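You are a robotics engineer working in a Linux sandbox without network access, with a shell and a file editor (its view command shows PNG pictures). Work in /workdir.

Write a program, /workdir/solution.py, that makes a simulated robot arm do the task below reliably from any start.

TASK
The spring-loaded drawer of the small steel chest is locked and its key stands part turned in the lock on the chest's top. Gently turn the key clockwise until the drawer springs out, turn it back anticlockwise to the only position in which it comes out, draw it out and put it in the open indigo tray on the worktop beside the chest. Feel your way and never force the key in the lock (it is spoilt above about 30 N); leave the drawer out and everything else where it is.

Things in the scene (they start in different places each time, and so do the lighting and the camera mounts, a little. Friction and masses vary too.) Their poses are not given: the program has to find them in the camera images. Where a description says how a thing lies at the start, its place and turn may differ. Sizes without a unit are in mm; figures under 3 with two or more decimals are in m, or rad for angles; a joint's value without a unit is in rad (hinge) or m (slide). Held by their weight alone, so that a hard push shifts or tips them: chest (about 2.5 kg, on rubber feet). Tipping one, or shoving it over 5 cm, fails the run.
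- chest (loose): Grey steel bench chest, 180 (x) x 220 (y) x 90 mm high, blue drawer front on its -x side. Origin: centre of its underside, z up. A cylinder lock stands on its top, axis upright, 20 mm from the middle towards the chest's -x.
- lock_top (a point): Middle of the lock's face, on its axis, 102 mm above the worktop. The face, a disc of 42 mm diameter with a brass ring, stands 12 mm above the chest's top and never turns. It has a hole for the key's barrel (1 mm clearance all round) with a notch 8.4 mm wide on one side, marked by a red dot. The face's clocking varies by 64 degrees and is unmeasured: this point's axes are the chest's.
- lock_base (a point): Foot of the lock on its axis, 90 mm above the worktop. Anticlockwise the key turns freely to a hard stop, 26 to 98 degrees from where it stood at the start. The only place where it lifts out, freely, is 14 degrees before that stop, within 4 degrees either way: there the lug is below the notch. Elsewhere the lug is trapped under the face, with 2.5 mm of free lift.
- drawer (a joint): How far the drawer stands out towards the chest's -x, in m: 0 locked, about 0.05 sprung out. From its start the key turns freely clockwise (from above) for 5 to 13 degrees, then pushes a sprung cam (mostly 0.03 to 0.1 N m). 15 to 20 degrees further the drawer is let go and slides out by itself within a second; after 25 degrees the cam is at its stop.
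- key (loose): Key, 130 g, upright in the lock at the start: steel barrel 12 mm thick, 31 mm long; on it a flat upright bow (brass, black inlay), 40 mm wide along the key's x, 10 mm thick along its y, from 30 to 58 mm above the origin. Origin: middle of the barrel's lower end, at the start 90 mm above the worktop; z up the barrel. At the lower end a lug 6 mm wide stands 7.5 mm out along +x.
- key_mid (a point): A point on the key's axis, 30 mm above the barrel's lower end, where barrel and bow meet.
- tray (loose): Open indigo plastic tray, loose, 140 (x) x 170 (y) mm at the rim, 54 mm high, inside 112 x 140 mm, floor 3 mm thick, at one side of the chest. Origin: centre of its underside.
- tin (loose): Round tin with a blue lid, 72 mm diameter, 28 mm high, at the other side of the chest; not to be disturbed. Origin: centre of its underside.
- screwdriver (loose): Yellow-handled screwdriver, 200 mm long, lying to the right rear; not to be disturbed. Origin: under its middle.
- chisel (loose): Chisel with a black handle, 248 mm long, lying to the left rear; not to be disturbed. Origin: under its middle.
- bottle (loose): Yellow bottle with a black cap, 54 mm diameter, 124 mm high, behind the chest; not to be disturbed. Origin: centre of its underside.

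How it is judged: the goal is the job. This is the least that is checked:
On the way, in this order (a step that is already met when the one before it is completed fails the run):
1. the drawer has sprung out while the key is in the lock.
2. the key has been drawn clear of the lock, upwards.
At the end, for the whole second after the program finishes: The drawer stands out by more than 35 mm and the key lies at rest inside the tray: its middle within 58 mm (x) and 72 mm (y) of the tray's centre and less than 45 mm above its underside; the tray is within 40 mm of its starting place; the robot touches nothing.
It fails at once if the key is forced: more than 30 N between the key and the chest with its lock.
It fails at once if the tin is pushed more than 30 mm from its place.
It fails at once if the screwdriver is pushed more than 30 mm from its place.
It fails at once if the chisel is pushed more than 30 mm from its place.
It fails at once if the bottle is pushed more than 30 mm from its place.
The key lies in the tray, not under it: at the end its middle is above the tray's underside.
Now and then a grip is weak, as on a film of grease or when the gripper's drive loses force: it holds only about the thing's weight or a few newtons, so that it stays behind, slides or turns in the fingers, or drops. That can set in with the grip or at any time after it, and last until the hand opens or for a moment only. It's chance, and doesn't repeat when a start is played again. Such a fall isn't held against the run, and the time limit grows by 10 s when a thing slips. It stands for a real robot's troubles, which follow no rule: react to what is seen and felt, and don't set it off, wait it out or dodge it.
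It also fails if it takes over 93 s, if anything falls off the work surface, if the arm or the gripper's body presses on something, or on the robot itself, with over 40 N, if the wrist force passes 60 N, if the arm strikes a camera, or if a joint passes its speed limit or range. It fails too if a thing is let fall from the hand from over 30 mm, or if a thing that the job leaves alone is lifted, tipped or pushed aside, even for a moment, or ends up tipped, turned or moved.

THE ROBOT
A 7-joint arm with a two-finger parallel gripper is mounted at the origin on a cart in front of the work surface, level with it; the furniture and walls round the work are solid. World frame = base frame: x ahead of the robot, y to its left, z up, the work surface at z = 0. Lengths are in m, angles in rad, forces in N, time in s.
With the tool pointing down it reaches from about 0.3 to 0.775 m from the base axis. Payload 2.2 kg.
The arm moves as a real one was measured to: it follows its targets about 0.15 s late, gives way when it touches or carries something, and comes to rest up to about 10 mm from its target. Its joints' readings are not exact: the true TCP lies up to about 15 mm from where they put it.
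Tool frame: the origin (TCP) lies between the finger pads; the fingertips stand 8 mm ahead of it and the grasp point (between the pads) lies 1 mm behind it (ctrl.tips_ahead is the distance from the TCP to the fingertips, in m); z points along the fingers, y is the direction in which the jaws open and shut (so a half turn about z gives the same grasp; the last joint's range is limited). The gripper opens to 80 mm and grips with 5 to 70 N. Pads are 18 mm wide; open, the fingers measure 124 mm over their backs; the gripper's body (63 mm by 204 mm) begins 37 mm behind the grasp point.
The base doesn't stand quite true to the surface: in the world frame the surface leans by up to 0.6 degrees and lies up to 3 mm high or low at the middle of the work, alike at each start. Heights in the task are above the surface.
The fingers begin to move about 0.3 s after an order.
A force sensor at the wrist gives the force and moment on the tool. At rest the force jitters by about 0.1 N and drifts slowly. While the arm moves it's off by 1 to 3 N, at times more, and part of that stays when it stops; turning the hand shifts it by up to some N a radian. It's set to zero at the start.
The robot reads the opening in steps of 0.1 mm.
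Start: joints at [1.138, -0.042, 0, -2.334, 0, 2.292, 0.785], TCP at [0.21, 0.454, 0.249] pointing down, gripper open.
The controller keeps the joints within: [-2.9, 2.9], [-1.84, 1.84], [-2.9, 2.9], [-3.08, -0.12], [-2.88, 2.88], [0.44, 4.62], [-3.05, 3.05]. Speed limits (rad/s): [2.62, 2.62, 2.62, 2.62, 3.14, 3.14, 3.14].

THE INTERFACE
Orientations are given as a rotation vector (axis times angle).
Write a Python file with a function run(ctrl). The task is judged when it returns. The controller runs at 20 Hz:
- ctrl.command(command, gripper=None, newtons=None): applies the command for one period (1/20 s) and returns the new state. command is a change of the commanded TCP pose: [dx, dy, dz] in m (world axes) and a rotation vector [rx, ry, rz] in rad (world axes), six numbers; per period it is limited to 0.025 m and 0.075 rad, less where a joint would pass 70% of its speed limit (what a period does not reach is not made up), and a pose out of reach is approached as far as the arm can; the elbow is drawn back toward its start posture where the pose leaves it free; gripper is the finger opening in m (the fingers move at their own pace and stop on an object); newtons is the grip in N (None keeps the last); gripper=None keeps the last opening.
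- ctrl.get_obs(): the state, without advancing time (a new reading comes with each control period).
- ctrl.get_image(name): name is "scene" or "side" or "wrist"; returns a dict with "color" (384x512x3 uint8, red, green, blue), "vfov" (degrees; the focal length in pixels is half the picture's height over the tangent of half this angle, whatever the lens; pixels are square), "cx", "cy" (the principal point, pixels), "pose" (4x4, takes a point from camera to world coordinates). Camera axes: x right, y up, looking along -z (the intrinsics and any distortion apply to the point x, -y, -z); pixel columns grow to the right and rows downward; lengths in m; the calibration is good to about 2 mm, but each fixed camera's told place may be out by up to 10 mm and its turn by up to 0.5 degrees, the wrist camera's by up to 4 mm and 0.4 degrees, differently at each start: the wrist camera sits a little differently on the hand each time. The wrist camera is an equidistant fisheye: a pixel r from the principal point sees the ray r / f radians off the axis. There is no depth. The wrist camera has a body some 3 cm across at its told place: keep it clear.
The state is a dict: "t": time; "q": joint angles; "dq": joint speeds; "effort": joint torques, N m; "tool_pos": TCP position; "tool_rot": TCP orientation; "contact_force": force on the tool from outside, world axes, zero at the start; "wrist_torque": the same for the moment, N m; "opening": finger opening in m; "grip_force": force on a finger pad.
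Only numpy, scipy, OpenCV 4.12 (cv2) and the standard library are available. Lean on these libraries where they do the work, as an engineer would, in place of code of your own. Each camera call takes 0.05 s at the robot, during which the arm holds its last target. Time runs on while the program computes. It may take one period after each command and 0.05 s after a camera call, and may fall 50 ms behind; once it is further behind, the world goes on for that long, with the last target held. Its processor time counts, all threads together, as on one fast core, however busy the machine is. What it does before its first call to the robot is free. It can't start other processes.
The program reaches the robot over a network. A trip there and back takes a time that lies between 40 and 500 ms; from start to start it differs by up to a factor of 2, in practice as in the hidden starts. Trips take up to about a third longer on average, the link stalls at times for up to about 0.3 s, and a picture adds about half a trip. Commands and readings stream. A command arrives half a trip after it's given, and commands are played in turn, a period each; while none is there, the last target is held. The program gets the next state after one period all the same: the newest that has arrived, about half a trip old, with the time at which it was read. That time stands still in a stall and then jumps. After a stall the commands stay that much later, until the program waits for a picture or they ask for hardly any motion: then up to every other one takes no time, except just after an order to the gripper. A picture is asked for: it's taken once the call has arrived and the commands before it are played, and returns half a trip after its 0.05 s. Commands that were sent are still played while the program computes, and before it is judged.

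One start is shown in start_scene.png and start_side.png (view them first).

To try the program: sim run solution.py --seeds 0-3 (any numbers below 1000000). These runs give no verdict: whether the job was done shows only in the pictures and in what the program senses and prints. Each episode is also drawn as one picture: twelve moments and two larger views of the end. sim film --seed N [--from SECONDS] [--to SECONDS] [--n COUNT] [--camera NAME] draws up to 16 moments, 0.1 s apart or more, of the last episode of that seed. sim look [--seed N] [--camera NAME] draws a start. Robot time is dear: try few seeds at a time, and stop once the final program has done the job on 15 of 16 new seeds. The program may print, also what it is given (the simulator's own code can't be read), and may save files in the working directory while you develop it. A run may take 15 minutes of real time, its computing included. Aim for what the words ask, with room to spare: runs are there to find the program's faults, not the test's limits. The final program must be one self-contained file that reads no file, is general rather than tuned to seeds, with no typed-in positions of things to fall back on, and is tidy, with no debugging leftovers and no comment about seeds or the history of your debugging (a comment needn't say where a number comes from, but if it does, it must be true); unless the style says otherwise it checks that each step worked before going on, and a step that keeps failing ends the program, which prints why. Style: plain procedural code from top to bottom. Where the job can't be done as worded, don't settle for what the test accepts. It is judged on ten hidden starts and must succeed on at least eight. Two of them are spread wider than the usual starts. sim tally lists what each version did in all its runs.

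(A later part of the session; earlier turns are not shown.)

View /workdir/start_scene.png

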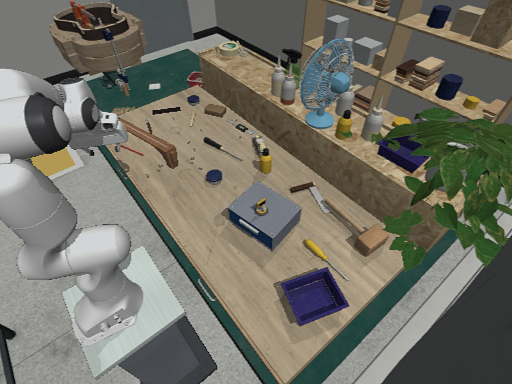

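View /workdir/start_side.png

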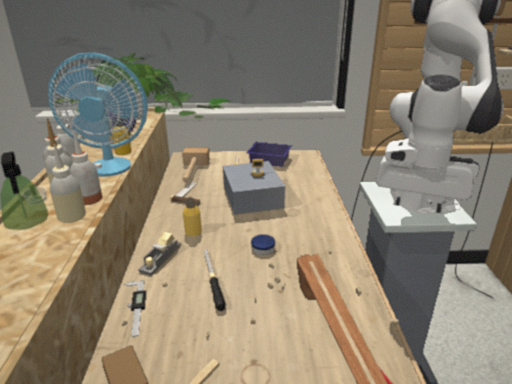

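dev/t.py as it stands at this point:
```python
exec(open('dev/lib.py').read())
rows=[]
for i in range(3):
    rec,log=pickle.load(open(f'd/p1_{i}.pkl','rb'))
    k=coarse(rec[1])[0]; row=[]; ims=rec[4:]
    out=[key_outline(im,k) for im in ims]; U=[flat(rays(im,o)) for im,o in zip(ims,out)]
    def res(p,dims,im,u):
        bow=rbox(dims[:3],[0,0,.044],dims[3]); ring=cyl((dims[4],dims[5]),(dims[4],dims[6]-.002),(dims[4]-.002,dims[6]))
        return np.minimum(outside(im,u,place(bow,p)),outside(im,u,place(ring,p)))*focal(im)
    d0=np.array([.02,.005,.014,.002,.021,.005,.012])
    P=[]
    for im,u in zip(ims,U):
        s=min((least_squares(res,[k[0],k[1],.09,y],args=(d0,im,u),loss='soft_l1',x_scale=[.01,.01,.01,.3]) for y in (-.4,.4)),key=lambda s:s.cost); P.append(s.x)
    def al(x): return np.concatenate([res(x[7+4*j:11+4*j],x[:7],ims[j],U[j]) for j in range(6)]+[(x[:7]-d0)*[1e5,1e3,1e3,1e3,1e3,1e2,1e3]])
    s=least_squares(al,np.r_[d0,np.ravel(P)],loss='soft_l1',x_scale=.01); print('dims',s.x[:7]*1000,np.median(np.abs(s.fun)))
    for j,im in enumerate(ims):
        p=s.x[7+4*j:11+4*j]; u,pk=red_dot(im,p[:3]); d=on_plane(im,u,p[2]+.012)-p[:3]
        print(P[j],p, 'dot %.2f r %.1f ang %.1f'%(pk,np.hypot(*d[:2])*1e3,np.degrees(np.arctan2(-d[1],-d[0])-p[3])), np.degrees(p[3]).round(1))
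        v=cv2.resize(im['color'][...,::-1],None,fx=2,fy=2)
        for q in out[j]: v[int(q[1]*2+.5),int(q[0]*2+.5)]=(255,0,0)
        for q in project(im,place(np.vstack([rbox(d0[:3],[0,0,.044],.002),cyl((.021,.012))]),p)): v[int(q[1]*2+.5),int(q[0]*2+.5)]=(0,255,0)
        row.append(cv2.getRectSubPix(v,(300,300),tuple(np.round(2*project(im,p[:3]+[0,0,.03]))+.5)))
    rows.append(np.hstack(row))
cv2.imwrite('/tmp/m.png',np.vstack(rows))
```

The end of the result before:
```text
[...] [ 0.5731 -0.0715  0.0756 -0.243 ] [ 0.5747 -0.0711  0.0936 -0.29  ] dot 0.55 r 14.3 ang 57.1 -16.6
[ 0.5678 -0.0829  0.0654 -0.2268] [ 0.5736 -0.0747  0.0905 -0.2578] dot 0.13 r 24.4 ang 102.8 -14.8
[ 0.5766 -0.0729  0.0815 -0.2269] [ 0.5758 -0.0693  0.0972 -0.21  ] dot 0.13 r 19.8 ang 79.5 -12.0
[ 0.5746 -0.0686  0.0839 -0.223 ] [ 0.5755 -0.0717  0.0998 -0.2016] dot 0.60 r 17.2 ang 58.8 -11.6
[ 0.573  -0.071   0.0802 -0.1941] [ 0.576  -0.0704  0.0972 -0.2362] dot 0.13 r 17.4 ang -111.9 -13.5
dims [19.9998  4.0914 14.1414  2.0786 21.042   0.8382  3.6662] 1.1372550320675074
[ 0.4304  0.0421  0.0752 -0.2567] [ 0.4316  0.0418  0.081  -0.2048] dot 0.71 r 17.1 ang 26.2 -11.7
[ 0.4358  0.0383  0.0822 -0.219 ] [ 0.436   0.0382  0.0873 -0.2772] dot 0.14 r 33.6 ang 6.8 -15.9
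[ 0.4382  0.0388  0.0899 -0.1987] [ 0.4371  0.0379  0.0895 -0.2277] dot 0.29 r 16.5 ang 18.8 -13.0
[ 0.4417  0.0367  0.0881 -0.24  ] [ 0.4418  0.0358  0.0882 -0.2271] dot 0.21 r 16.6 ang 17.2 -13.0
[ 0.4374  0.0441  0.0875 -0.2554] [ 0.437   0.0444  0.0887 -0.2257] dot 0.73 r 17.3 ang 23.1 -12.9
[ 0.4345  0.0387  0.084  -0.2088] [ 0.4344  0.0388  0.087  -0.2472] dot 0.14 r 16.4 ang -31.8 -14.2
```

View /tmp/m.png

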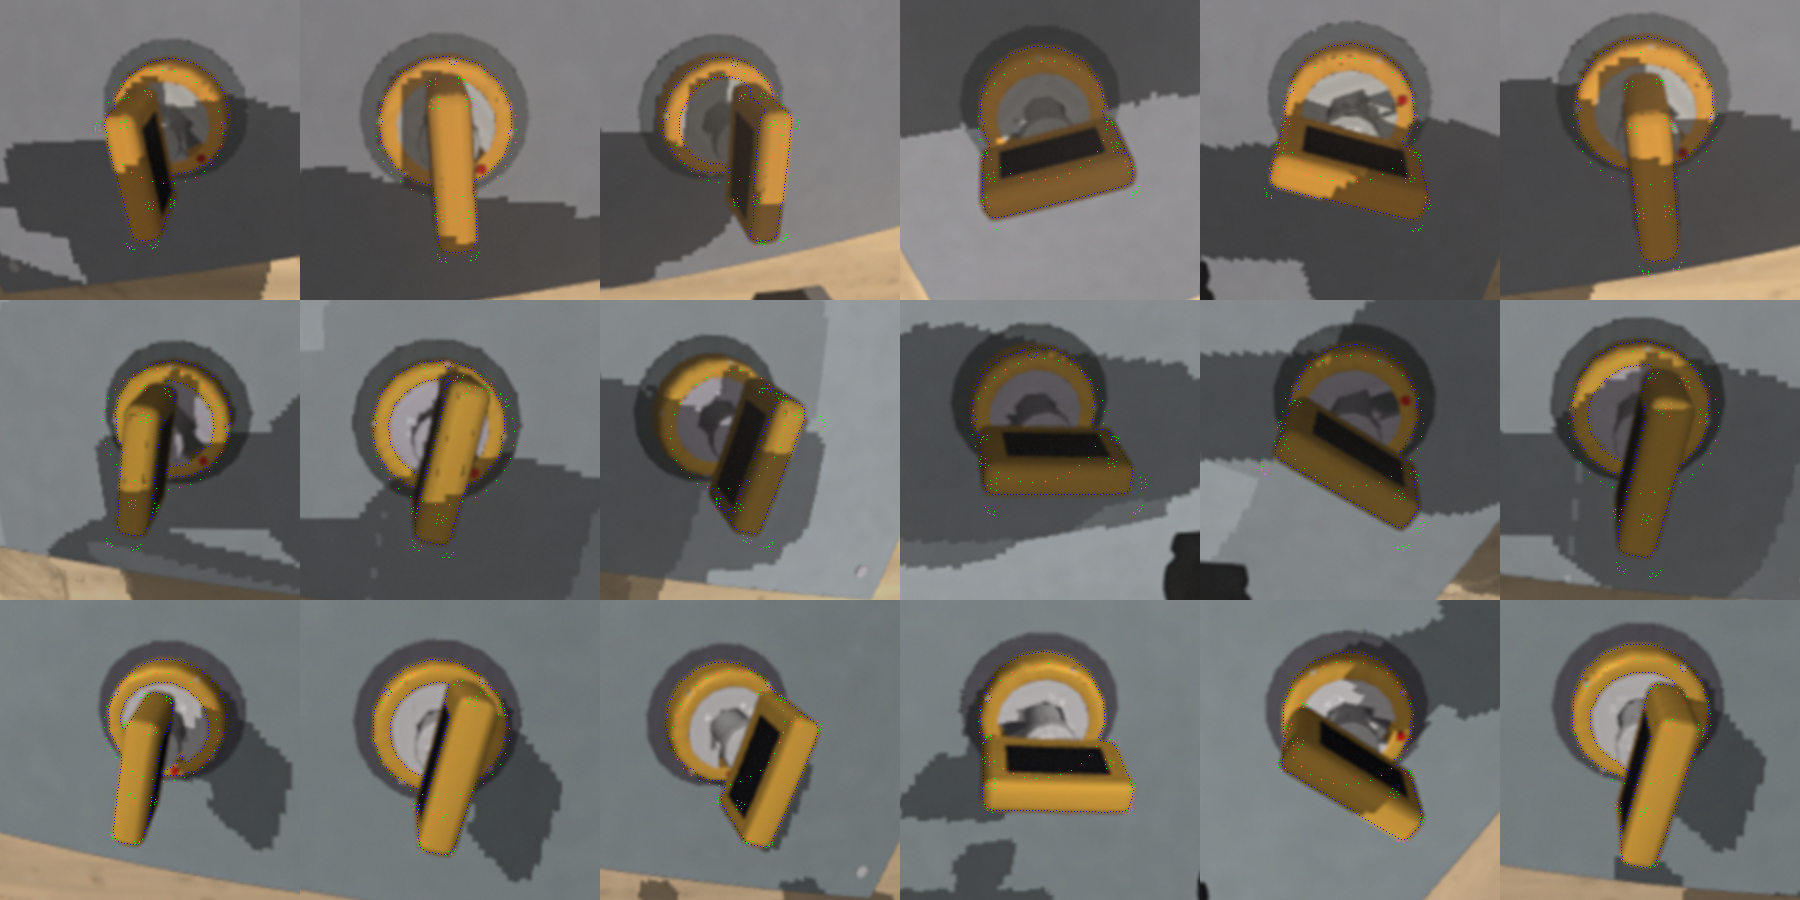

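```bash
cd /workdir; cat >> dev/lib.py <<'E'

def key_outline(im,k):
    c=im['color'].astype(np.float32)
    u=project(im,k); rad=.055/np.linalg.norm(k-im['pose'][:3,3])*focal(im)
    near=cv2.circle(np.zeros(c.shape[:2],np.uint8),tuple(u.astype(int)),int(rad),1,-1)>0
    b=brass(c); lo=np.percentile(b[near],30); hi=np.percentile(b[near],93)
    c=c*[1,1,(1+lo)/(1-lo)]; b=brass(c); hi=np.percentile(b[near],93)
    m=cv2.morphologyEx(((b>.55*hi)&near).astype(np.uint8),cv2.MORPH_OPEN,np.ones((2,2)))
    n,lab,st,cen=cv2.connectedComponentsWithStats(cv2.dilate(m,np.ones((5,5))))
    j=1+st[1:,4].argmax(); m=m*(lab==j); u=cen[j]
    a=np.linspace(0,2*np.pi,180,endpoint=False); d=np.c_[np.cos(a),np.sin(a)]
    r=np.arange(0,rad*1.3,.5); px=(u+d[:,None]*r[:,None]).astype(np.float32)
    hit=cv2.remap(m,px[...,0],px[...,1],cv2.INTER_NEAREST)
    y=cv2.remap(c[...,0]+c[...,1]-2*c[...,2],px[...,0],px[...,1],cv2.INTER_LINEAR)
    last=(hit*np.arange(len(r))).max(1); ok=(last>5)&(last<len(r)-7)
    idx=last[ok,None]+np.arange(-5,7); g=np.clip(-np.diff(np.take_along_axis(y[ok],idx,1)),0,None)**2+1e-6
    rr=((idx[:,1:]-.5)*.5*g).sum(1)/g.sum(1)
    return u+d[ok]*rr[:,None]
E
sed -i 's/key_outline(im,k) for/key_outline(im,k+[0,0,.012]) for/; s/soft_l1/cauchy/g; s/\[1e5,1e3,1e3,1e3,1e3,1e2,1e3\]/[1e5,1e3,1e5,1e3,1e3,1e3,1e3]/' dev/t.py; python3 dev/t.py
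```

View /tmp/m.png

```text
dims [19.9999  4.88   14.      2.8648 20.7132  0.9248 10.8382] 0.2510443000482569
[ 0.539  -0.059   0.0919  0.0867] [ 0.5384 -0.0588  0.0924  0.0975] dot 0.58 r 17.0 ang 35.4 5.6
[ 0.5389 -0.0585  0.0891  0.0814] [ 0.5392 -0.0585  0.092   0.077 ] dot 0.55 r 16.9 ang 36.1 4.4
[ 0.5405 -0.059   0.0915  0.0972] [ 0.54   -0.0592  0.0921  0.0884] dot 0.17 r 17.6 ang -101.0 5.1
[ 0.5386 -0.0622  0.0908  0.0816] [ 0.5386 -0.0625  0.0913  0.0822] dot 0.17 r 16.7 ang 15.5 4.7
[ 0.5425 -0.0579  0.0914  0.0943] [ 0.5424 -0.0581  0.0926  0.0999] dot 0.59 r 17.0 ang 35.7 5.7
[ 0.5394 -0.0585  0.0914  0.0924] [ 0.5392 -0.0586  0.0927  0.0834] dot 0.44 r 17.0 ang 36.4 4.8
dims [19.9998  4.6774 14.0001  2.7774 20.6315  2.8078 10.9454] 0.24442140408475663
[ 0.5736 -0.0698  0.0852  2.9444] [ 0.5742 -0.0702  0.0884  2.9546] dot 0.61 r 17.2 ang -128.9 169.3
[ 0.5752 -0.0701  0.085  -0.2089] [ 0.5757 -0.0699  0.0891 -0.214 ] dot 0.55 r 17.1 ang 52.4 -12.3
[ 0.576  -0.0716  0.0862  6.067 ] [ 0.5762 -0.071   0.0884  6.0621] dot 0.13 r 29.5 ang -265.4 347.3
[ 0.576  -0.0702  0.0865 -0.2252] [ 0.5759 -0.0695  0.0888 -0.2172] dot 0.13 r 24.0 ang 85.4 -12.4
[ 0.5749 -0.0698  0.0872  2.9315] [ 0.5751 -0.0706  0.09    2.9375] dot 0.60 r 16.8 ang -129.2 168.3
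[ 0.5745 -0.0705  0.0854  2.9296] [ 0.5752 -0.0703  0.0887  2.9198] dot 0.13 r 16.5 ang -288.0 167.3
dims [19.9998  4.6737 14.0001  2.8709 20.6219  0.4406 11.2064] 0.23749390501961146
[ 0.4372  0.0382  0.0898 -0.2169] [ 0.4368  0.0384  0.0909 -0.2109] dot 0.71 r 17.2 ang 21.5 -12.1
[ 0.4374  0.0392  0.0885 -0.2223] [ 0.4377  0.0394  0.0919 -0.2376] dot 0.14 r 33.2 ang 5.9 -13.6
[ 0.4388  0.0394  0.0913 -0.2122] [ 0.4382  0.039   0.0917 -0.2214] dot 0.29 r 16.5 ang 18.9 -12.7
[ 0.4418  0.0378  0.0901 -0.2389] [ 0.4419  0.0375  0.0908 -0.2356] dot 0.21 r 16.7 ang 18.6 -13.5
[ 0.4377  0.0433  0.0895 -0.2412] [ 0.4377  0.0432  0.0913 -0.2285] dot 0.73 r 17.2 ang 22.3 -13.1
[ 0.4377  0.0396  0.0901 -0.2123] [ 0.4376  0.0396  0.0919 -0.2252] dot 0.14 r 16.4 ang -29.8 -12.9
```

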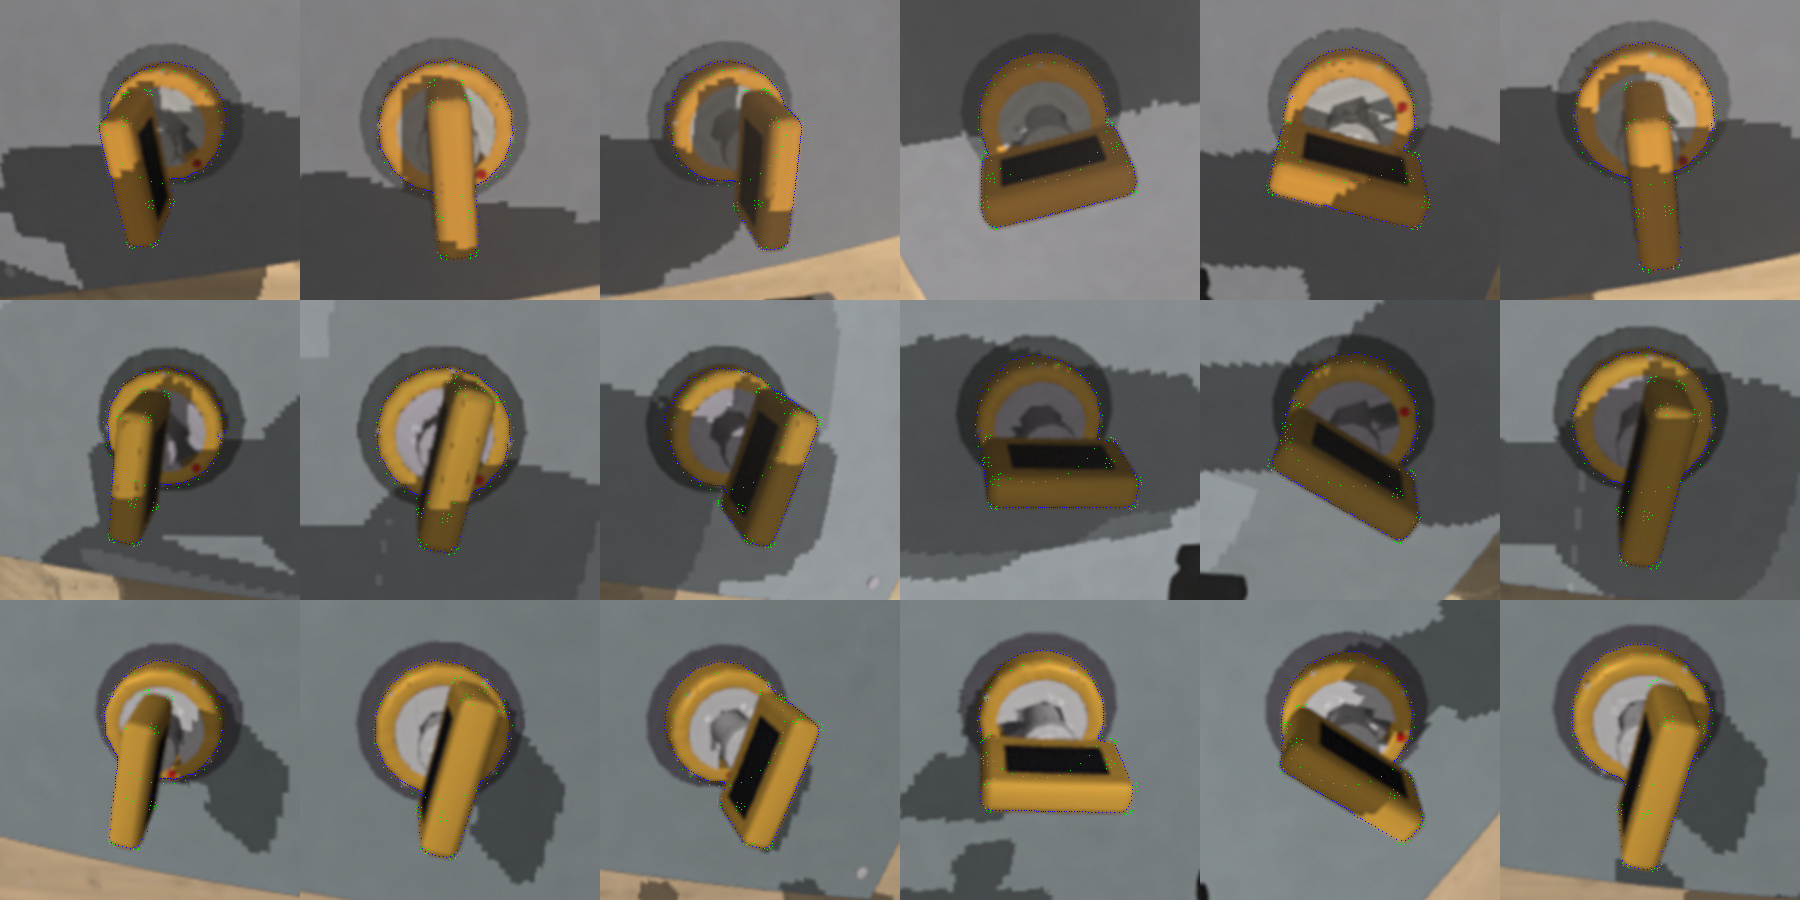

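```bash
cd /workdir; cat >> dev/lib.py <<'E'

BOW=rbox([.02,.0048,.014],[0,0,.044],.0028); RING=cyl((.0207,.002),(.0207,.009),(.0187,.011))
def fit_key(im,k,yaws):
    u=flat(rays(im,key_outline(im,k+[0,0,.02])))
    f=lambda p:np.minimum(outside(im,u,place(BOW,p)),outside(im,u,place(RING,p)))*focal(im)
    s=min((least_squares(f,[*k,y],loss='soft_l1',x_scale=[.01,.01,.01,.3],max_nfev=25) for y in yaws),key=lambda s:s.cost)
    s=least_squares(f,s.x,loss='cauchy',x_scale=[.01,.01,.01,.3],max_nfev=25)
    p=s.x; p[3]=(p[3]+np.pi/2)%np.pi-np.pi/2
    return p,np.median(np.abs(s.fun))
def yaw_of(o):
    m=R.from_rotvec(o['tool_rot']).as_matrix(); return np.arctan2(m[1,0],m[0,0])
def servo(ctrl,P,rt,n,g=.1):
    for i in range(n):
        o=ctrl.get_obs()
        step(ctrl,S['p']+g*(P-o['tool_pos']),R.from_rotvec(g*(rt*R.from_rotvec(o['tool_rot']).inv()).as_rotvec())*S['r'])
E
cat > dev/p2.py <<'E'
exec(open('dev/lib.py').read())
def run(ctrl):
    init(ctrl); sc=snap(ctrl,'scene'); snap(ctrl,'side')
    k,_,t,_=coarse(sc); m=(k+t)/2; k[2]=.09
    move(ctrl,[m[0]+.02,m[1],.33],down(0),2.5); snap(ctrl,'wrist')
    move(ctrl,[k[0],k[1],.195],down(-1.3),1.7); a=snap(ctrl,'wrist')
    pa,e=fit_key(a,k,(-.5,.5)); u,pk=red_dot(a,pa[:3]); d=on_plane(a,u,pa[2]+.012)-pa[:3]; notch=np.arctan2(-d[1],-d[0]); print(pa,e,pk,np.hypot(*d[:2]),np.degrees([pa[3],notch]))
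    move(ctrl,[pa[0],pa[1],.195],down(pa[3]),1.3); b=snap(ctrl,'wrist')
    pb,e=fit_key(b,pa[:3],[pa[3]]); print(pb,e)
    Ra,Rb=[R.from_euler('z',yaw_of(i['obs'])).as_matrix()[:2,:2] for i in (a,b)]
    off=np.linalg.solve(Ra-Rb,pa[:2]-pb[:2]); print('off',off)
    K=np.r_[pb[:2]-Rb@off,pb[2]+.046]; y0=(pa[3]+pb[3])/2
    S['tag']='above'; step(ctrl,gripper=.04)
    move(ctrl,K+[0,0,.03],down(y0),.8,4); S['tag']='servo'; servo(ctrl,K+[0,0,.03],down(y0),30); snap(ctrl,'wrist')
    S['tag']='down'; move(ctrl,S['p']-[0,0,.03],S['r'],.8,4); S['tag']='servo'; servo(ctrl,K,down(y0),30); snap(ctrl,'wrist')
    S['tag']='grip'; step(ctrl,gripper=0,newtons=12)
    for i in range(30): step(ctrl)
    snap(ctrl,'wrist'); snap(ctrl,'scene'); snap(ctrl,'side')
    o=ctrl.get_obs(); T0=o['wrist_torque'][2]; F0=o['contact_force']
    S['tag']='cw'
    for i in range(160):
        o=step(ctrl,r=R.from_euler('z',-np.radians(.3))*S['r'])
        if i%20==19: snap(ctrl,'scene'); snap(ctrl,'side');snap(ctrl,'wrist')
        if abs(o['wrist_torque'][2]-T0)>.15 or yaw_of(o)<y0-np.radians(31) or np.linalg.norm(o['contact_force']-F0)>10: break
    S['tag']='hold'
    for i in range(20): step(ctrl)
    snap(ctrl,'scene'); snap(ctrl,'side');snap(ctrl,'wrist')
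    S['tag']='ccw'
    for i in range(200):
        e=notch-yaw_of(o)
        o=step(ctrl,r=R.from_euler('z',np.clip(.08*e,-.015,.015))*S['r'])
        if abs(e)<.005 or abs(o['wrist_torque'][2]-T0)>.17 or np.linalg.norm(o['contact_force']-F0)>10: break
    S['tag']='hold'
    for i in range(10): o=step(ctrl)
    snap(ctrl,'wrist'); F0=o['contact_force']
    S['tag']='lift'
    for i in range(70):
        o=step(ctrl,S['p']+[0,0,.0005])
        if np.linalg.norm(o['contact_force']-F0)>8: break
    for i in range(10): o=step(ctrl)
    snap(ctrl,'wrist');snap(ctrl,'scene')
    print('K',K,y0,notch)
    save('p2')
E
cat > dev/show.py <<'E'
import sys
exec(open('dev/lib.py').read())
rec,log=pickle.load(open(sys.argv[1],'rb')); t0=float(sys.argv[2]); t1=float(sys.argv[3]); n=int(sys.argv[4])
f=lambda v,s,w=6,d=1:' '.join('%*.*f'%(w,d,x*s) for x in v)
for p,r,o,tag in log[::n]:
    if t0<=o['t']<=t1:
        m=R.from_rotvec(o['tool_rot']); 
        print('%5.2f %-7s'%(o['t'],tag[:7]),f(o['tool_pos'],1e3),'|',f(p-o['tool_pos'],1e3,5),'| tilt',f(m.apply([0,0,1])[:2],57.3,4),'yaw %6.1f %5.1f'%(np.degrees(yaw_of(o)),57.3*(R.from_rotvec(r)*m.inv()).as_rotvec()[2]),'|F',f(o['contact_force'],1,4),'|T',f(o['wrist_torque'],1e3,4,0),'| %.1f %.1f'%(o['opening']*1e3,o['grip_force']))
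E
sim run dev/p2.py --seeds 1; python3 dev/show.py d/p2_0.pkl 8 100 3
```

```text
seed 1: ran (34.88 s, 0.07 s of it while the program computed)
  peaks (forces smoothed over 0.04 s; joint_speed as a share of its limit): {'wrist_N': 5.38, 'joint_speed': 0.47}
  printed:
    [ 0.5426 -0.0583  0.0926  0.0988] 0.2966025151584455 0.58181816 0.0169352169207277 [ 5.6611 41.272 ]
    [ 0.5392 -0.0591  0.0928  0.1002] 0.28391582058414055
    off [-0.0021  0.0019]
    K [ 0.5414 -0.0608  0.1388] 0.09952716722340793 0.720332752414534
    d/p2_0.pkl
seed 1 drawn, picture: /workdir/pics/film_13_1.png
1 run
 8.03 above    537.1  -55.6  189.6 |   4.7  -4.4 -12.5 | tilt -0.8  0.5 yaw    3.1   2.6 |F -0.9  1.0  0.5 |T  -18  -27    4 | 65.6 0.0
 8.17 above    537.6  -56.6  182.1 |   3.9  -4.0 -10.9 | tilt -0.9  0.5 yaw    3.1   2.6 |F -0.2 -0.3 -0.1 |T  -19  -31    1 | 51.5 0.0
 8.32 above    538.2  -57.5  174.3 |   3.2  -3.4  -5.5 | tilt -1.0  0.5 yaw    3.1   2.6 |F -1.0  0.3 -0.2 |T  -19  -43   -8 | 40.7 0.0
 8.47 above    538.6  -57.9  170.3 |   2.8  -2.9  -1.5 | tilt -1.0  0.5 yaw    3.1   2.6 |F -0.4 -0.0 -0.6 |T  -27  -47    8 | 40.1 0.0
 8.62 servo    538.9  -57.8  169.7 |   3.1  -3.6  -1.1 | tilt -1.0  0.5 yaw    3.1   3.1 |F -0.6  0.1 -0.1 |T  -29  -44    2 | 40.0 0.0
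 8.78 servo    539.3  -58.0  169.9 |   3.4  -4.3  -1.6 | tilt -0.9  0.4 yaw    3.3   3.7 |F -0.6  0.1 -0.1 |T  -13  -27  -16 | 40.0 0.0
 8.92 servo    540.1  -58.9  170.2 |   3.1  -4.2  -2.2 | tilt -0.6  0.3 yaw    3.9   3.8 |F -1.2  0.2 -0.1 |T   -8  -40   -5 | 40.0 0.0
 9.07 servo    540.6  -59.9  170.1 |   3.0  -3.6  -2.5 | tilt -0.4  0.2 yaw    4.6   3.6 |F -0.7 -0.1 -0.1 |T  -17  -11    0 | 40.0 0.0
 9.22 servo    540.8  -60.4  169.8 |   3.0  -3.3  -2.6 | tilt -0.2  0.1 yaw    5.1   3.3 |F -0.4  0.0  0.3 |T   -5   -9   -4 | 40.0 0.0
 9.38 servo    541.0  -60.6  169.4 |   3.0  -3.2  -2.5 | tilt -0.0  0.1 yaw    5.6   3.0 |F -0.8 -0.3  0.1 |T  -14  -11    7 | 40.0 0.0
 9.53 servo    541.2  -60.7  169.1 |   2.9  -3.1  -2.4 | tilt  0.0  0.0 yaw    5.8   2.8 |F -0.7 -0.0 -0.1 |T   -5  -16    3 | 40.0 0.0
 9.68 servo    541.3  -60.8  168.9 |   2.8  -3.1  -2.2 | tilt  0.1 -0.0 yaw    5.9   2.6 |F -0.3  0.2  0.1 |T   -9   -8    2 | 40.0 0.0
 9.82 servo    541.3  -60.8  168.8 |   2.8  -3.1  -2.2 | tilt  0.1 -0.0 yaw    5.9   2.5 |F -0.6  0.1  0.2 |T   -8    2   -6 | 40.0 0.0
 9.97 servo    541.3  -60.8  168.8 |   2.9  -3.0  -2.1 | tilt  0.1 -0.0 yaw    5.9   2.5 |F -0.6  0.2  0.1 |T  -12   -4   14 | 40.0 0.0
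10.27 down     541.3  -60.9  168.8 |   2.9  -3.0  -3.4 | tilt  0.1  0.0 yaw    5.9   2.5 |F -0.5  0.1  0.0 |T   -5  -15   -2 | 40.0 0.0
10.43 down     541.3  -60.8  168.5 |   3.0  -3.0  -8.8 | tilt  0.0  0.0 yaw    5.9   2.5 |F -0.5  0.1  0.5 |T  -10  -14   -6 | 40.0 0.0
10.57 down     540.9  -60.8  165.2 |   3.3  -3.0 -13.5 | tilt -0.0  0.0 yaw    5.9   2.5 |F -0.6  0.2 -0.0 |T    6  -11    0 | 40.0 0.0
10.72 down     540.4  -60.9  157.3 |   3.8  -3.0 -13.7 | tilt -0.1 -0.0 yaw    5.9   2.5 |F -0.9 -0.1 -0.2 |T  -11  -16   -5 | 40.0 0.0
10.88 down     540.4  -60.9  148.2 |   3.8  -2.9 -10.2 | tilt -0.1 -0.0 yaw    5.9   2.5 |F -0.9  0.1  0.3 |T   -3  -11   -7 | 40.0 0.0
11.03 down     540.8  -61.0  140.8 |   3.4  -2.8  -4.2 | tilt -0.1 -0.1 yaw    5.9   2.5 |F -1.1 -0.3  0.0 |T  -12  -10   -1 | 40.0 0.0
11.18 down     541.1  -61.1  137.5 |   3.1  -2.8  -0.8 | tilt -0.1 -0.1 yaw    5.9   2.5 |F -0.6 -0.1 -0.2 |T   -4  -12   -3 | 40.0 0.0
11.32 servo    541.3  -61.1  137.5 |   3.0  -2.7  -0.4 | tilt  0.0 -0.1 yaw    5.9   2.4 |F -0.3 -0.0  0.0 |T  -11  -11   -4 | 40.0 0.0
11.47 servo    541.4  -61.0  137.5 |   2.9  -2.7  -0.1 | tilt  0.0 -0.1 yaw    5.9   2.3 |F -0.5 -0.2 -0.0 |T   -9  -11   -7 | 40.0 0.0
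11.62 servo    541.4  -61.0  137.5 |   2.9  -2.6   0.3 | tilt  0.0 -0.1 yaw    5.9   2.2 |F -0.5 -0.1 -0.1 |T   -7  -14   -8 | 40.0 0.0
11.77 servo    541.4  -61.0  137.5 |   2.9  -2.6   0.7 | tilt  0.0 -0.1 yaw    5.9   2.2 |F -0.4 -0.1  0.1 |T   -3  -10   -7 | 40.0 0.0
11.92 servo    541.4  -61.0  137.5 |   2.9  -2.5   1.1 | tilt  0.0 -0.1 yaw    5.9   2.1 |F -0.7 -0.0  0.0 |T   -3   -7   -2 | 40.0 0.0
12.07 servo    541.4  -61.0  137.5 |   2.9  -2.5   1.5 | tilt  0.0 -0.0 yaw    5.9   2.0 |F -0.5 -0.1 -0.1 |T   -4   -8    3 | 40.0 0.0
12.22 servo    541.4  -61.0  137.5 |   2.9  -2.5   1.9 | tilt  0.0 -0.0 yaw    5.9   2.0 |F -0.4 -0.2  0.2 |T   -3  -11   -9 | 40.0 0.0
12.37 servo    541.4  -60.9  137.5 |   2.9  -2.4   2.2 | tilt  0.0 -0.0 yaw    5.9   1.9 |F -0.5 -0.1 -0.0 |T   -4  -11   -1 | 40.0 0.0
12.52 servo    541.5  -60.9  137.5 |   2.8  -2.4   2.6 | tilt  0.0 -0.0 yaw    5.9   1.9 |F -0.6 -0.0  0.3 |T   -6    4   -2 | 40.0 0.0
12.67 servo    541.7  -61.0  137.7 |   2.6  -2.3   2.8 | tilt  0.1 -0.0 yaw    5.9   1.8 |F -0.5 -0.1  0.3 |T    4   -3   -4 | 40.0 0.0
12.97 grip     542.0  -61.0  137.9 |   2.3  -2.3   2.5 | tilt  0.1 -0.0 yaw    5.9   1.8 |F -0.4 -0.1  0.0 |T    0    8    5 | 40.0 0.0
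13.12 grip     542.0  -61.0  137.9 |   2.3  -2.3   2.5 | tilt  0.1 -0.0 yaw    5.9   1.8 |F -0.4  0.0  0.1 |T  -21    2   -4 | 40.0 0.0
13.28 grip     542.0  -61.0  137.9 |   2.3  -2.3   2.5 | tilt  0.1 -0.0 yaw    5.9   1.8 |F -0.7 -0.1  0.1 |T  -15  -10  -10 | 34.5 0.0
13.43 grip     542.0  -61.0  137.9 |   2.3  -2.3   2.6 | tilt  0.1 -0.0 yaw    5.9   1.8 |F -0.4 -0.0 -0.0 |T  -12   -4    5 | 20.2 0.0
13.57 grip     542.0  -60.9  137.9 |   2.3  -2.4   2.5 | tilt  0.1  0.0 yaw    5.9   1.8 |F -0.6 -0.0 -0.3 |T  -23  -13   -3 | 9.9 12.0
13.72 grip     542.0  -60.9  137.9 |   2.3  -2.4   2.5 | tilt  0.1  0.0 yaw    5.9   1.8 |F -0.5  0.0 -0.3 |T  -15  -17  -13 | 9.9 12.0
13.88 grip     542.0  -60.9  137.9 |   2.3  -2.4   2.5 | tilt  0.1  0.0 yaw    5.9   1.8 |F -0.4 -0.1 -0.2 |T   -9  -27  -11 | 9.9 12.0
14.03 grip     542.0  -60.9  137.9 |   2.3  -2.4   2.5 | tilt  0.1  0.0 yaw    5.9   1.8 |F -0.3 -0.2 -0.3 |T  -11  -18  -10 | 9.9 12.0
14.17 grip     542.0  -60.9  137.9 |   2.3  -2.4   2.6 | tilt  0.1  0.0 yaw    5.9   1.8 |F -0.4 -0.1 -0.2 |T  -21  -14  -17 | 9.9 12.0
14.32 grip     542.0  -60.9  137.9 |   2.3  -2.4   2.6 | tilt  0.1  0.0 yaw    5.9   1.8 |F -0.4  0.0 -0.2 |T  -12  -22   -2 | 9.9 12.0
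14.89 cw       542.0  -60.9  137.9 |   2.3  -2.4   2.6 | tilt  0.1  0.0 yaw    5.9   1.2 |F -0.4 -0.0 -0.4 |T  -13  -26    7 | 9.9 12.0
15.04 cw       542.0  -60.9  137.9 |   2.3  -2.3   2.6 | tilt  0.1  0.0 yaw    5.9   0.3 |F -0.3  0.1 -0.1 |T   28  -28   -1 | 9.9 12.0
15.20 cw       542.0  -61.0  137.9 |   2.3  -2.3   2.6 | tilt  0.1  0.0 yaw    5.6  -0.3 |F -0.4 -0.2 -0.5 |T    7  -29   -1 | 9.9 12.0
15.35 cw       542.0  -61.0  137.9 |   2.3  -2.3   2.5 | tilt  0.1  0.0 yaw    4.9  -0.5 |F -0.1 -0.1 -0.2 |T   -9  -35    4 | 9.9 12.0
15.50 cw       542.0  -61.0  137.9 |   2.3  -2.3   2.5 | tilt  0.1  0.0 yaw    4.1  -0.5 |F -0.2 -0.1 -0.4 |T   -9  -34    1 | 9.9 12.0
15.65 cw       542.0  -61.0  137.9 |   2.3  -2.3   2.6 | tilt  0.1  0.0 yaw    3.2  -0.6 |F -0.6 -0.0 -0.5 |T   -3  -40   -3 | 9.9 12.0
15.80 cw       542.0  -61.0  137.9 |   2.3  -2.3   2.6 | tilt  0.1  0.0 yaw    2.3  -0.6 |F -0.4  0.0 -0.7 |T    2  -45   -4 | 9.9 12.0
16.38 cw       542.0  -61.0  137.9 |   2.3  -2.3   2.6 | tilt  0.1  0.0 yaw    0.8   0.0 |F -0.6 -0.1 -0.0 |T   -5  -44   -3 | 9.9 12.0
16.52 cw       542.0  -61.0  137.9 |   2.3  -2.3   2.5 | tilt  0.1  0.0 yaw    0.3  -0.4 |F -0.7 -0.1 -0.6 |T  -11  -30  -12 | 9.9 12.0
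16.68 cw       542.0  -61.0  137.9 |   2.3  -2.3   2.6 | tilt  0.1  0.0 yaw   -0.5  -0.5 |F -0.7  0.0 -0.2 |T    1  -44   -2 | 9.9 12.0
16.82 cw       542.0  -61.0  137.9 |   2.3  -2.3   2.5 | tilt  0.1  0.0 yaw   -1.3  -0.6 |F -0.6  0.1 -0.6 |T   -6  -37    8 | 9.9 12.0
16.98 cw       542.0  -61.0  137.9 |   2.3  -2.3   2.6 | tilt  0.1  0.0 yaw   -2.2  -0.6 |F -0.7 -0.1 -0.2 |T  -11  -35    0 | 9.9 12.0
17.12 cw       542.0  -61.0  137.9 |   2.3  -2.3   2.6 | tilt  0.1  0.0 yaw   -3.1  -0.6 |F -0.4  0.0 -0.5 |T    3  -38   -2 | 9.9 12.0
17.70 cw       542.0  -61.0  137.9 |   2.3  -2.3   2.6 | tilt  0.1  0.0 yaw   -5.2   0.6 |F -0.4  0.2 -0.5 |T  -20  -45    2 | 9.9 12.0
17.85 cw       542.0  -61.0  137.9 |   2.3  -2.3   2.6 | tilt  0.1  0.0 yaw   -5.3  -0.2 |F -0.2  0.2 -0.2 |T    1  -51   -4 | 9.9 12.0
18.00 cw       542.0  -61.0  137.9 |   2.3  -2.3   2.6 | tilt  0.1  0.0 yaw   -5.9  -0.5 |F -0.6  0.2 -0.3 |T   -5  -41   -1 | 9.9 12.0
18.15 cw       542.0  -61.0  137.9 |   2.3  -2.3   2.6 | tilt  0.1  0.0 yaw   -6.8  -0.5 |F -0.4  0.1 -0.5 |T  -10  -38   -4 | 9.9 12.0
18.29 cw       542.0  -61.0  137.9 |   2.3  -2.3   2.6 | tilt  0.1  0.0 yaw   -7.6  -0.6 |F -0.4  0.0 -0.5 |T   -7  -47   -9 | 9.9 12.0
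18.45 cw       542.0  -61.0  137.9 |   2.3  -2.3   2.6 | tilt  0.1  0.0 yaw   -8.5  -0.6 |F -1.0 -0.3 -0.2 |T -161   13    8 | 9.9 12.0
18.60 cw       542.0  -61.1  137.9 |   2.3  -2.2   2.5 | tilt  0.1  0.0 yaw   -9.4  -0.6 |F -1.1 -0.6 -0.4 |T -196   30   12 | 9.9 12.0
19.18 cw       541.9  -61.4  137.9 |   2.3  -1.9   2.5 | tilt  0.1  0.0 yaw  -11.2   0.3 |F -1.5 -1.1 -0.2 |T -238  172   23 | 9.9 12.0
19.33 cw       541.9  -61.5  137.9 |   2.3  -1.8   2.6 | tilt  0.1  0.0 yaw  -11.4  -0.3 |F -1.6 -1.1 -0.0 |T -223  214   38 | 9.9 12.0
19.48 cw       541.9  -61.5  137.9 |   2.4  -1.8   2.6 | tilt  0.1  0.0 yaw  -12.2  -0.5 |F -1.8 -1.2 -0.2 |T -227  261   32 | 9.9 12.0
19.62 cw       541.9  -61.6  137.9 |   2.3  -1.7   2.5 | tilt  0.1  0.0 yaw  -13.0  -0.6 |F -2.2 -0.9  0.2 |T -225  313   33 | 9.9 12.0
19.78 cw       541.9  -61.6  137.9 |   2.4  -1.7   2.5 | tilt  0.1  0.0 yaw  -13.9  -0.6 |F -1.9 -1.3  0.4 |T -226  360   41 | 9.9 12.0
19.93 cw       541.9  -61.6  137.9 |   2.4  -1.7   2.6 | tilt  0.1  0.0 yaw  -14.8  -0.6 |F -2.4 -0.9  0.2 |T -204  377   38 | 9.9 12.0
20.07 cw       541.9  -61.7  137.9 |   2.4  -1.6   2.5 | tilt  0.1  0.0 yaw  -15.6  -0.6 |F -2.9 -0.7  0.4 |T -195  418   54 | 9.9 12.0
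20.66 cw       541.9  -61.7  137.9 |   2.4  -1.6   2.5 | tilt  0.1  0.0 yaw  -17.2   0.0 |F -2.6 -0.7  0.3 |T -174  450   42 | 9.9 12.0
20.82 cw       541.9  -61.7  137.9 |   2.4  -1.6   2.5 | tilt  0.1  0.0 yaw  -17.7  -0.4 |F -2.6 -0.7  0.3 |T -165  422   32 | 9.9 12.0
20.96 cw       541.9  -61.7  137.9 |   2.4  -1.6   2.5 | tilt  0.1  0.0 yaw  -18.4  -0.6 |F -2.7 -0.5  0.1 |T -176  434   37 | 9.9 12.0
21.12 cw       541.9  -61.7  137.9 |   2.4  -1.6   2.6 | tilt  0.1  0.0 yaw  -19.3  -0.6 |F -2.5 -0.4  0.3 |T -174  438   42 | 9.9 12.0
21.27 cw       541.9  -61.7  137.9 |   2.4  -1.6   2.6 | tilt  0.1  0.0 yaw  -20.2  -0.6 |F -2.3 -0.3  0.1 |T -160  431   38 | 9.9 12.0
21.41 cw       541.9  -61.7  137.9 |   2.4  -1.6   2.5 | tilt  0.1  0.0 yaw  -21.1  -0.6 |F -2.5 -0.6  0.5 |T -171  430   31 | 9.9 12.0
21.98 cw       541.9  -61.7  137.9 |   2.4  -1.6   2.6 | tilt  0.1  0.0 yaw  -23.2   0.6 |F -2.6 -0.2  0.5 |T -143  425   36 | 9.9 12.0
22.14 cw       541.9  -61.7  137.9 |   2.4  -1.6   2.5 | tilt  0.1  0.0 yaw  -23.3  -0.2 |F -2.4 -0.1  0.3 |T -144  427   38 | 9.9 12.0
22.28 cw       541.9  -61.7  137.9 |   2.4  -1.6   2.5 | tilt  0.1  0.0 yaw  -23.9  -0.5 |F -2.4 -0.4  0.7 |T -140  434   43 | 9.9 12.0
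22.44 cw       541.9  -61.7  137.9 |   2.4  -1.6   2.5 | tilt  0.1  0.0 yaw  -24.8  -0.5 |F -2.2 -0.4  0.6 |T -148  428   41 | 9.9 12.0
22.58 hold     541.9  -61.7  137.9 |   2.4  -1.6   2.6 | tilt  0.1  0.0 yaw  -25.6  -0.3 |F -2.1 -0.1  0.8 |T -156  419   38 | 9.9 12.0
22.73 hold     541.9  -61.7  137.9 |   2.4  -1.6   2.6 | tilt  0.1  0.0 yaw  -26.4   0.6 |F -2.6 -0.6  0.4 |T -150  423   34 | 9.9 12.0
22.89 hold     541.9  -61.8  137.9 |   2.4  -1.5   2.5 | tilt  0.1  0.0 yaw  -26.8   0.9 |F -2.2  0.0  0.4 |T -138  416   37 | 9.9 12.0
23.04 hold     541.9  -61.7  137.9 |   2.4  -1.6   2.5 | tilt  0.1  0.0 yaw  -26.9   1.0 |F -2.5 -0.2  0.4 |T -130  419   28 | 9.9 12.0
23.18 hold     541.9  -61.7  137.9 |   2.4  -1.6   2.5 | tilt  0.1  0.0 yaw  -26.9   1.0 |F -2.6 -0.2  0.5 |T -141  426   35 | 9.9 12.0
23.34 hold     541.9  -61.7  137.9 |   2.4  -1.6   2.5 | tilt  0.1  0.0 yaw  -26.9   1.0 |F -2.7 -0.2  0.5 |T -145  408   31 | 9.9 12.0
23.49 hold     541.9  -61.7  137.9 |   2.4  -1.6   2.6 | tilt  0.1  0.0 yaw  -26.9   1.0 |F -2.4 -0.3  0.6 |T -135  421   28 | 9.9 12.0
24.07 ccw      541.9  -61.7  137.9 |   2.4  -1.5   2.5 | tilt  0.1  0.0 yaw  -27.0   2.8 |F -2.3  0.0  0.5 |T -111  419   41 | 9.9 12.0
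24.23 ccw      541.9  -61.8  137.9 |   2.4  -1.5   2.6 | tilt  0.1 -0.1 yaw  -26.8   5.2 |F -2.5  1.1  0.7 |T  159  377    7 | 9.9 12.0
24.38 ccw      541.9  -61.5  137.9 |   2.3  -1.8   2.5 | tilt  0.1 -0.3 yaw  -25.5   6.5 |F -1.5  0.2 -0.0 |T   32  184   -2 | 9.9 12.0
24.52 ccw      542.0  -61.2  137.9 |   2.3  -2.1   2.6 | tilt  0.1 -0.3 yaw  -23.3   6.9 |F -0.1  0.1 -1.0 |T  -29  -38   -5 | 9.9 12.0
24.68 ccw      542.0  -60.8  137.9 |   2.3  -2.5   2.6 | tilt  0.1 -0.4 yaw  -20.8   6.9 |F -0.6  0.3 -0.8 |T  -31  -27  -13 | 9.9 12.0
24.82 ccw      542.0  -60.5  137.9 |   2.2  -2.8   2.6 | tilt  0.1 -0.4 yaw  -18.4   7.1 |F -0.6  0.3 -0.3 |T  -25  -33   -2 | 9.9 12.0
24.98 ccw      542.0  -60.5  137.9 |   2.3  -2.8   2.6 | tilt  0.1 -0.3 yaw  -15.7   7.0 |F -0.3 -0.4 -0.8 |T   -6  -23    4 | 9.9 12.0
25.12 ccw      542.0  -60.6  137.9 |   2.3  -2.7   2.6 | tilt  0.1 -0.3 yaw  -13.1   7.0 |F -0.1  0.1  0.2 |T  -12  -16    4 | 9.9 12.0
25.27 ccw      542.0  -60.6  137.9 |   2.3  -2.7   2.6 | tilt  0.1 -0.3 yaw  -10.5   7.0 |F -0.4  0.1  0.3 |T   -3  -12   -2 | 9.9 12.0
25.42 ccw      542.0  -60.6  137.9 |   2.2  -2.7   2.6 | tilt  0.1 -0.2 yaw   -8.1   7.1 |F -1.0  0.2  0.4 |T  -23   12   -0 | 9.9 12.0
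25.57 ccw      542.0  -60.6  137.9 |   2.2  -2.7   2.6 | tilt  0.1 -0.2 yaw   -5.3   7.0 |F -0.9  0.0  0.0 |T  -31   13   -6 | 9.9 12.0
25.73 ccw      542.0  -60.6  137.9 |   2.2  -2.7   2.6 | tilt  0.1 -0.1 yaw   -2.8   7.0 |F -0.4 -0.6 -0.6 |T  -28   10    3 | 9.9 12.0
25.87 ccw      542.0  -60.6  137.9 |   2.2  -2.7   2.6 | tilt  0.1 -0.1 yaw   -0.3   7.1 |F -0.4  0.4 -0.6 |T  -14    9  -15 | 9.9 12.0
26.02 ccw      542.0  -60.5  137.9 |   2.2  -2.8   2.6 | tilt  0.1 -0.0 yaw    2.4   7.0 |F -0.3  0.1 -0.7 |T  -16   -6  -20 | 9.9 12.0
26.17 ccw      542.1  -60.5  137.9 |   2.2  -2.8   2.5 | tilt  0.1  0.0 yaw    4.8   7.1 |F -0.4  0.1 -1.2 |T  -17   -6    6 | 9.9 12.0
26.32 ccw      542.1  -60.5  137.9 |   2.2  -2.8   2.5 | tilt  0.1  0.1 yaw    7.4   7.1 |F  0.1  0.1 -1.2 |T  -14  -18   -7 | 9.9 12.0
26.47 ccw      542.1  -60.5  138.0 |   2.2  -2.8   2.5 | tilt  0.1  0.1 yaw   10.0   7.1 |F -0.5  0.4 -1.6 |T   -9  -15   -5 | 9.9 12.0
26.62 ccw      542.1  -60.5  138.0 |   2.2  -2.8   2.5 | tilt  0.1  0.2 yaw   12.7   7.0 |F -0.6 -0.1 -1.5 |T  -23  -13    5 | 9.9 12.0
26.77 ccw      542.1  -60.5  138.0 |   2.2  -2.8   2.5 | tilt  0.1  0.2 yaw   15.3   7.0 |F -0.5 -0.3 -0.6 |T  -31   -4  -10 | 9.9 12.0
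26.92 ccw      542.1  -60.5  138.0 |   2.2  -2.8   2.4 | tilt  0.1  0.3 yaw   17.7   7.1 |F -0.6  0.2 -0.6 |T  -20   -2   -5 | 9.9 12.0
27.07 ccw      542.1  -60.5  138.1 |   2.2  -2.8   2.4 | tilt  0.2  0.3 yaw   20.3   7.1 |F -0.5  0.2 -0.7 |T  -28   -1   -4 | 9.9 12.0
27.23 ccw      542.1  -60.5  138.1 |   2.2  -2.8   2.4 | tilt  0.2  0.4 yaw   23.0   7.0 |F -0.4 -0.0 -1.1 |T  -21    1   -3 | 9.9 12.0
27.38 ccw      542.1  -60.5  138.1 |   2.2  -2.8   2.4 | tilt  0.2  0.4 yaw   25.6   7.0 |F -0.6  0.0 -0.7 |T  -30   -7   -2 | 9.9 12.0
27.52 ccw      542.1  -60.5  138.1 |   2.1  -2.8   2.3 | tilt  0.2  0.4 yaw   28.2   6.9 |F -0.2 -0.5 -0.8 |T  -23    2    2 | 9.9 12.0
27.67 ccw      542.1  -60.5  138.2 |   2.1  -2.8   2.3 | tilt  0.2  0.5 yaw   30.6   7.1 |F  0.1 -0.4 -0.7 |T  -38   -4   -0 | 9.9 12.0
27.82 ccw      542.1  -60.5  138.2 |   2.1  -2.8   2.3 | tilt  0.2  0.5 yaw   33.3   6.7 |F -0.8  0.0 -0.4 |T  -41   -1    2 | 9.9 12.0
27.98 ccw      542.1  -60.5  138.2 |   2.1  -2.8   2.3 | tilt  0.2  0.6 yaw   35.8   5.9 |F -0.3 -0.2 -1.0 |T  -38   15   14 | 9.9 12.0
28.12 ccw      542.1  -60.6  138.2 |   2.1  -2.7   2.3 | tilt  0.2  0.6 yaw   37.9   5.0 |F  0.2  0.1 -0.7 |T  -43    4   -1 | 9.9 12.0
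28.27 ccw      542.1  -60.6  138.2 |   2.1  -2.7   2.3 | tilt  0.2  0.6 yaw   39.4   4.1 |F -0.1 -0.7 -1.2 |T  -46    2   -2 | 9.9 12.0
28.42 ccw      542.1  -60.6  138.2 |   2.1  -2.7   2.3 | tilt  0.2  0.6 yaw   40.4   3.5 |F  0.0 -0.3 -1.0 |T  -48   11   -5 | 9.9 12.0
28.57 ccw      542.1  -60.6  138.2 |   2.1  -2.7   2.3 | tilt  0.2  0.6 yaw   41.1   3.0 |F -0.0 -0.3 -0.9 |T  -37    8    2 | 9.9 12.0
28.73 hold     542.1  -60.6  138.2 |   2.1  -2.7   2.3 | tilt  0.2  0.6 yaw   41.4   2.7 |F -0.4 -0.2 -1.0 |T  -41   15   -9 | 9.9 12.0
28.87 hold     542.1  -60.6  138.2 |   2.1  -2.7   2.3 | tilt  0.2  0.6 yaw   41.5   2.5 |F -0.0 -0.2 -1.0 |T  -45    8   -2 | 9.9 12.0
29.02 hold     542.1  -60.6  138.2 |   2.1  -2.7   2.3 | tilt  0.2  0.6 yaw   41.6   2.5 |F -0.0  0.0 -1.1 |T  -31    2    3 | 9.9 12.0
29.32 lift     542.1  -60.6  138.2 |   2.1  -2.7   2.8 | tilt  0.2  0.6 yaw   41.7   2.4 |F  0.0 -0.1 -1.1 |T  -47   -1   -9 | 9.9 12.0
29.46 lift     542.1  -60.6  138.2 |   2.1  -2.7   4.3 | tilt  0.2  0.6 yaw   41.7   2.4 |F  0.1 -0.1 -1.0 |T  -34   12   -5 | 9.9 12.0
29.62 lift     542.2  -60.6  138.3 |   2.1  -2.7   5.7 | tilt  0.2  0.6 yaw   41.7   2.4 |F -0.0 -0.1 -1.2 |T  -46   10    1 | 9.9 12.0
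29.76 lift     542.6  -60.7  138.6 |   1.7  -2.6   6.9 | tilt  0.3  0.6 yaw   41.7   2.3 |F -0.8  0.5 -1.3 |T  123  173   -3 | 9.9 12.0
29.92 lift     542.7  -60.7  138.7 |   1.5  -2.6   8.3 | tilt  0.3  0.6 yaw   41.7   2.3 |F -1.2  0.7 -1.2 |T  213  314    2 | 9.9 12.0
30.07 lift     542.9  -60.7  139.2 |   1.4  -2.6   9.3 | tilt  0.3  0.6 yaw   41.8   2.3 |F -2.3  1.3 -1.4 |T  303  551   13 | 9.9 12.0
30.22 lift     543.2  -60.6  139.8 |   1.1  -2.7  10.1 | tilt  0.4  0.5 yaw   41.8   2.3 |F -3.8  1.5 -1.7 |T  297  902   20 | 10.0 12.0
30.36 lift     543.3  -60.6  140.4 |   0.9  -2.7  11.1 | tilt  0.4  0.5 yaw   41.8   2.2 |F -4.6  1.5 -2.0 |T  324 1152   17 | 10.0 12.0
30.52 lift     543.4  -60.6  141.2 |   0.9  -2.7  11.8 | tilt  0.5  0.5 yaw   41.8   2.2 |F -4.9  1.3 -2.2 |T  335 1177   24 | 10.0 12.0
30.67 lift     543.4  -60.5  142.8 |   0.9  -2.8  11.7 | tilt  0.5  0.5 yaw   41.9   2.2 |F -4.9  1.8 -1.9 |T  347 1184   14 | 10.0 12.0
30.82 lift     543.4  -60.6  144.5 |   0.9  -2.7  11.4 | tilt  0.5  0.4 yaw   41.9   2.2 |F -4.8  1.2 -1.8 |T  352 1169    1 | 10.0 12.0
30.96 lift     543.4  -60.6  146.0 |   0.9  -2.7  11.5 | tilt  0.5  0.4 yaw   41.9   2.2 |F -4.3  1.5 -2.2 |T  369 1133    3 | 10.0 12.0
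31.12 lift     543.4  -60.6  147.6 |   0.9  -2.7  11.4 | tilt  0.5  0.4 yaw   41.9   2.2 |F -4.3  1.7 -2.3 |T  385 1115   -2 | 10.0 12.0
31.27 lift     543.5  -60.6  149.2 |   0.8  -2.7  11.3 | tilt  0.6  0.3 yaw   41.9   2.2 |F -3.9  1.7 -1.7 |T  387 1033    4 | 10.0 12.0
31.42 lift     545.5  -61.9  152.7 |  -1.2  -1.4   9.2 | tilt  1.0  0.2 yaw   41.9   2.2 |F  0.1 -0.4 -0.0 |T  -47  -20   14 | 9.9 12.0
31.57 lift     546.6  -63.1  155.8 |  -2.4  -0.2   7.7 | tilt  1.3  0.1 yaw   41.9   2.2 |F -0.1 -0.2 -0.8 |T  -45   22    1 | 9.9 12.0
31.72 lift     547.0  -62.8  156.7 |  -2.7  -0.5   8.3 | tilt  1.4  0.1 yaw   42.0   2.1 |F -0.5 -0.1 -1.0 |T   -3   38    2 | 9.9 12.0
31.87 lift     547.3  -62.7  157.7 |  -3.0  -0.6   8.8 | tilt  1.5  0.1 yaw   42.0   2.1 |F -0.2 -0.1 -0.7 |T  -32   48    2 | 9.9 12.0
32.02 lift     547.8  -62.9  159.2 |  -3.5  -0.4   8.8 | tilt  1.7  0.0 yaw   42.0   2.1 |F -0.4 -0.0 -1.2 |T  -26   41    6 | 9.9 12.0
32.17 lift     548.0  -63.0  160.7 |  -3.8  -0.3   8.7 | tilt  1.8 -0.0 yaw   42.0   2.1 |F -0.2 -0.1 -0.9 |T  -26   55    1 | 9.9 12.0
32.32 lift     548.0  -63.0  162.2 |  -3.7  -0.3   8.8 | tilt  1.8 -0.0 yaw   42.0   2.1 |F -0.4 -0.2 -1.1 |T  -33   49    8 | 9.9 12.0
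32.46 lift     547.9  -63.1  163.6 |  -3.6  -0.2   8.9 | tilt  1.8 -0.1 yaw   42.0   2.1 |F -0.4  0.2 -0.9 |T   -5   46   19 | 9.9 12.0
32.62 lift     547.7  -63.1  165.2 |  -3.5  -0.2   8.8 | tilt  1.8 -0.1 yaw   42.0   2.1 |F -0.4 -0.1 -1.3 |T  -12   47   -5 | 9.9 12.0
32.76 lift     547.6  -63.2  166.6 |  -3.4  -0.1   8.9 | tilt  1.8 -0.1 yaw   42.0   2.1 |F -0.6  0.0 -0.6 |T  -19   53    8 | 9.9 12.0
32.92 lift     547.5  -63.2  168.1 |  -3.2  -0.1   7.3 | tilt  1.8 -0.1 yaw   42.0   2.1 |F -0.1 -0.1 -0.6 |T  -16   57   -9 | 9.9 12.0
33.07 lift     547.4  -63.2  169.0 |  -3.1  -0.1   6.5 | tilt  1.8 -0.2 yaw   42.0   2.1 |F -0.4 -0.0 -0.8 |T  -31   51   -3 | 9.9 12.0
33.22 lift     547.3  -63.2  169.0 |  -3.1  -0.1   6.4 | tilt  1.8 -0.2 yaw   42.0   2.1 |F -0.3 -0.1 -0.9 |T  -20   47   -6 | 9.9 12.0
```

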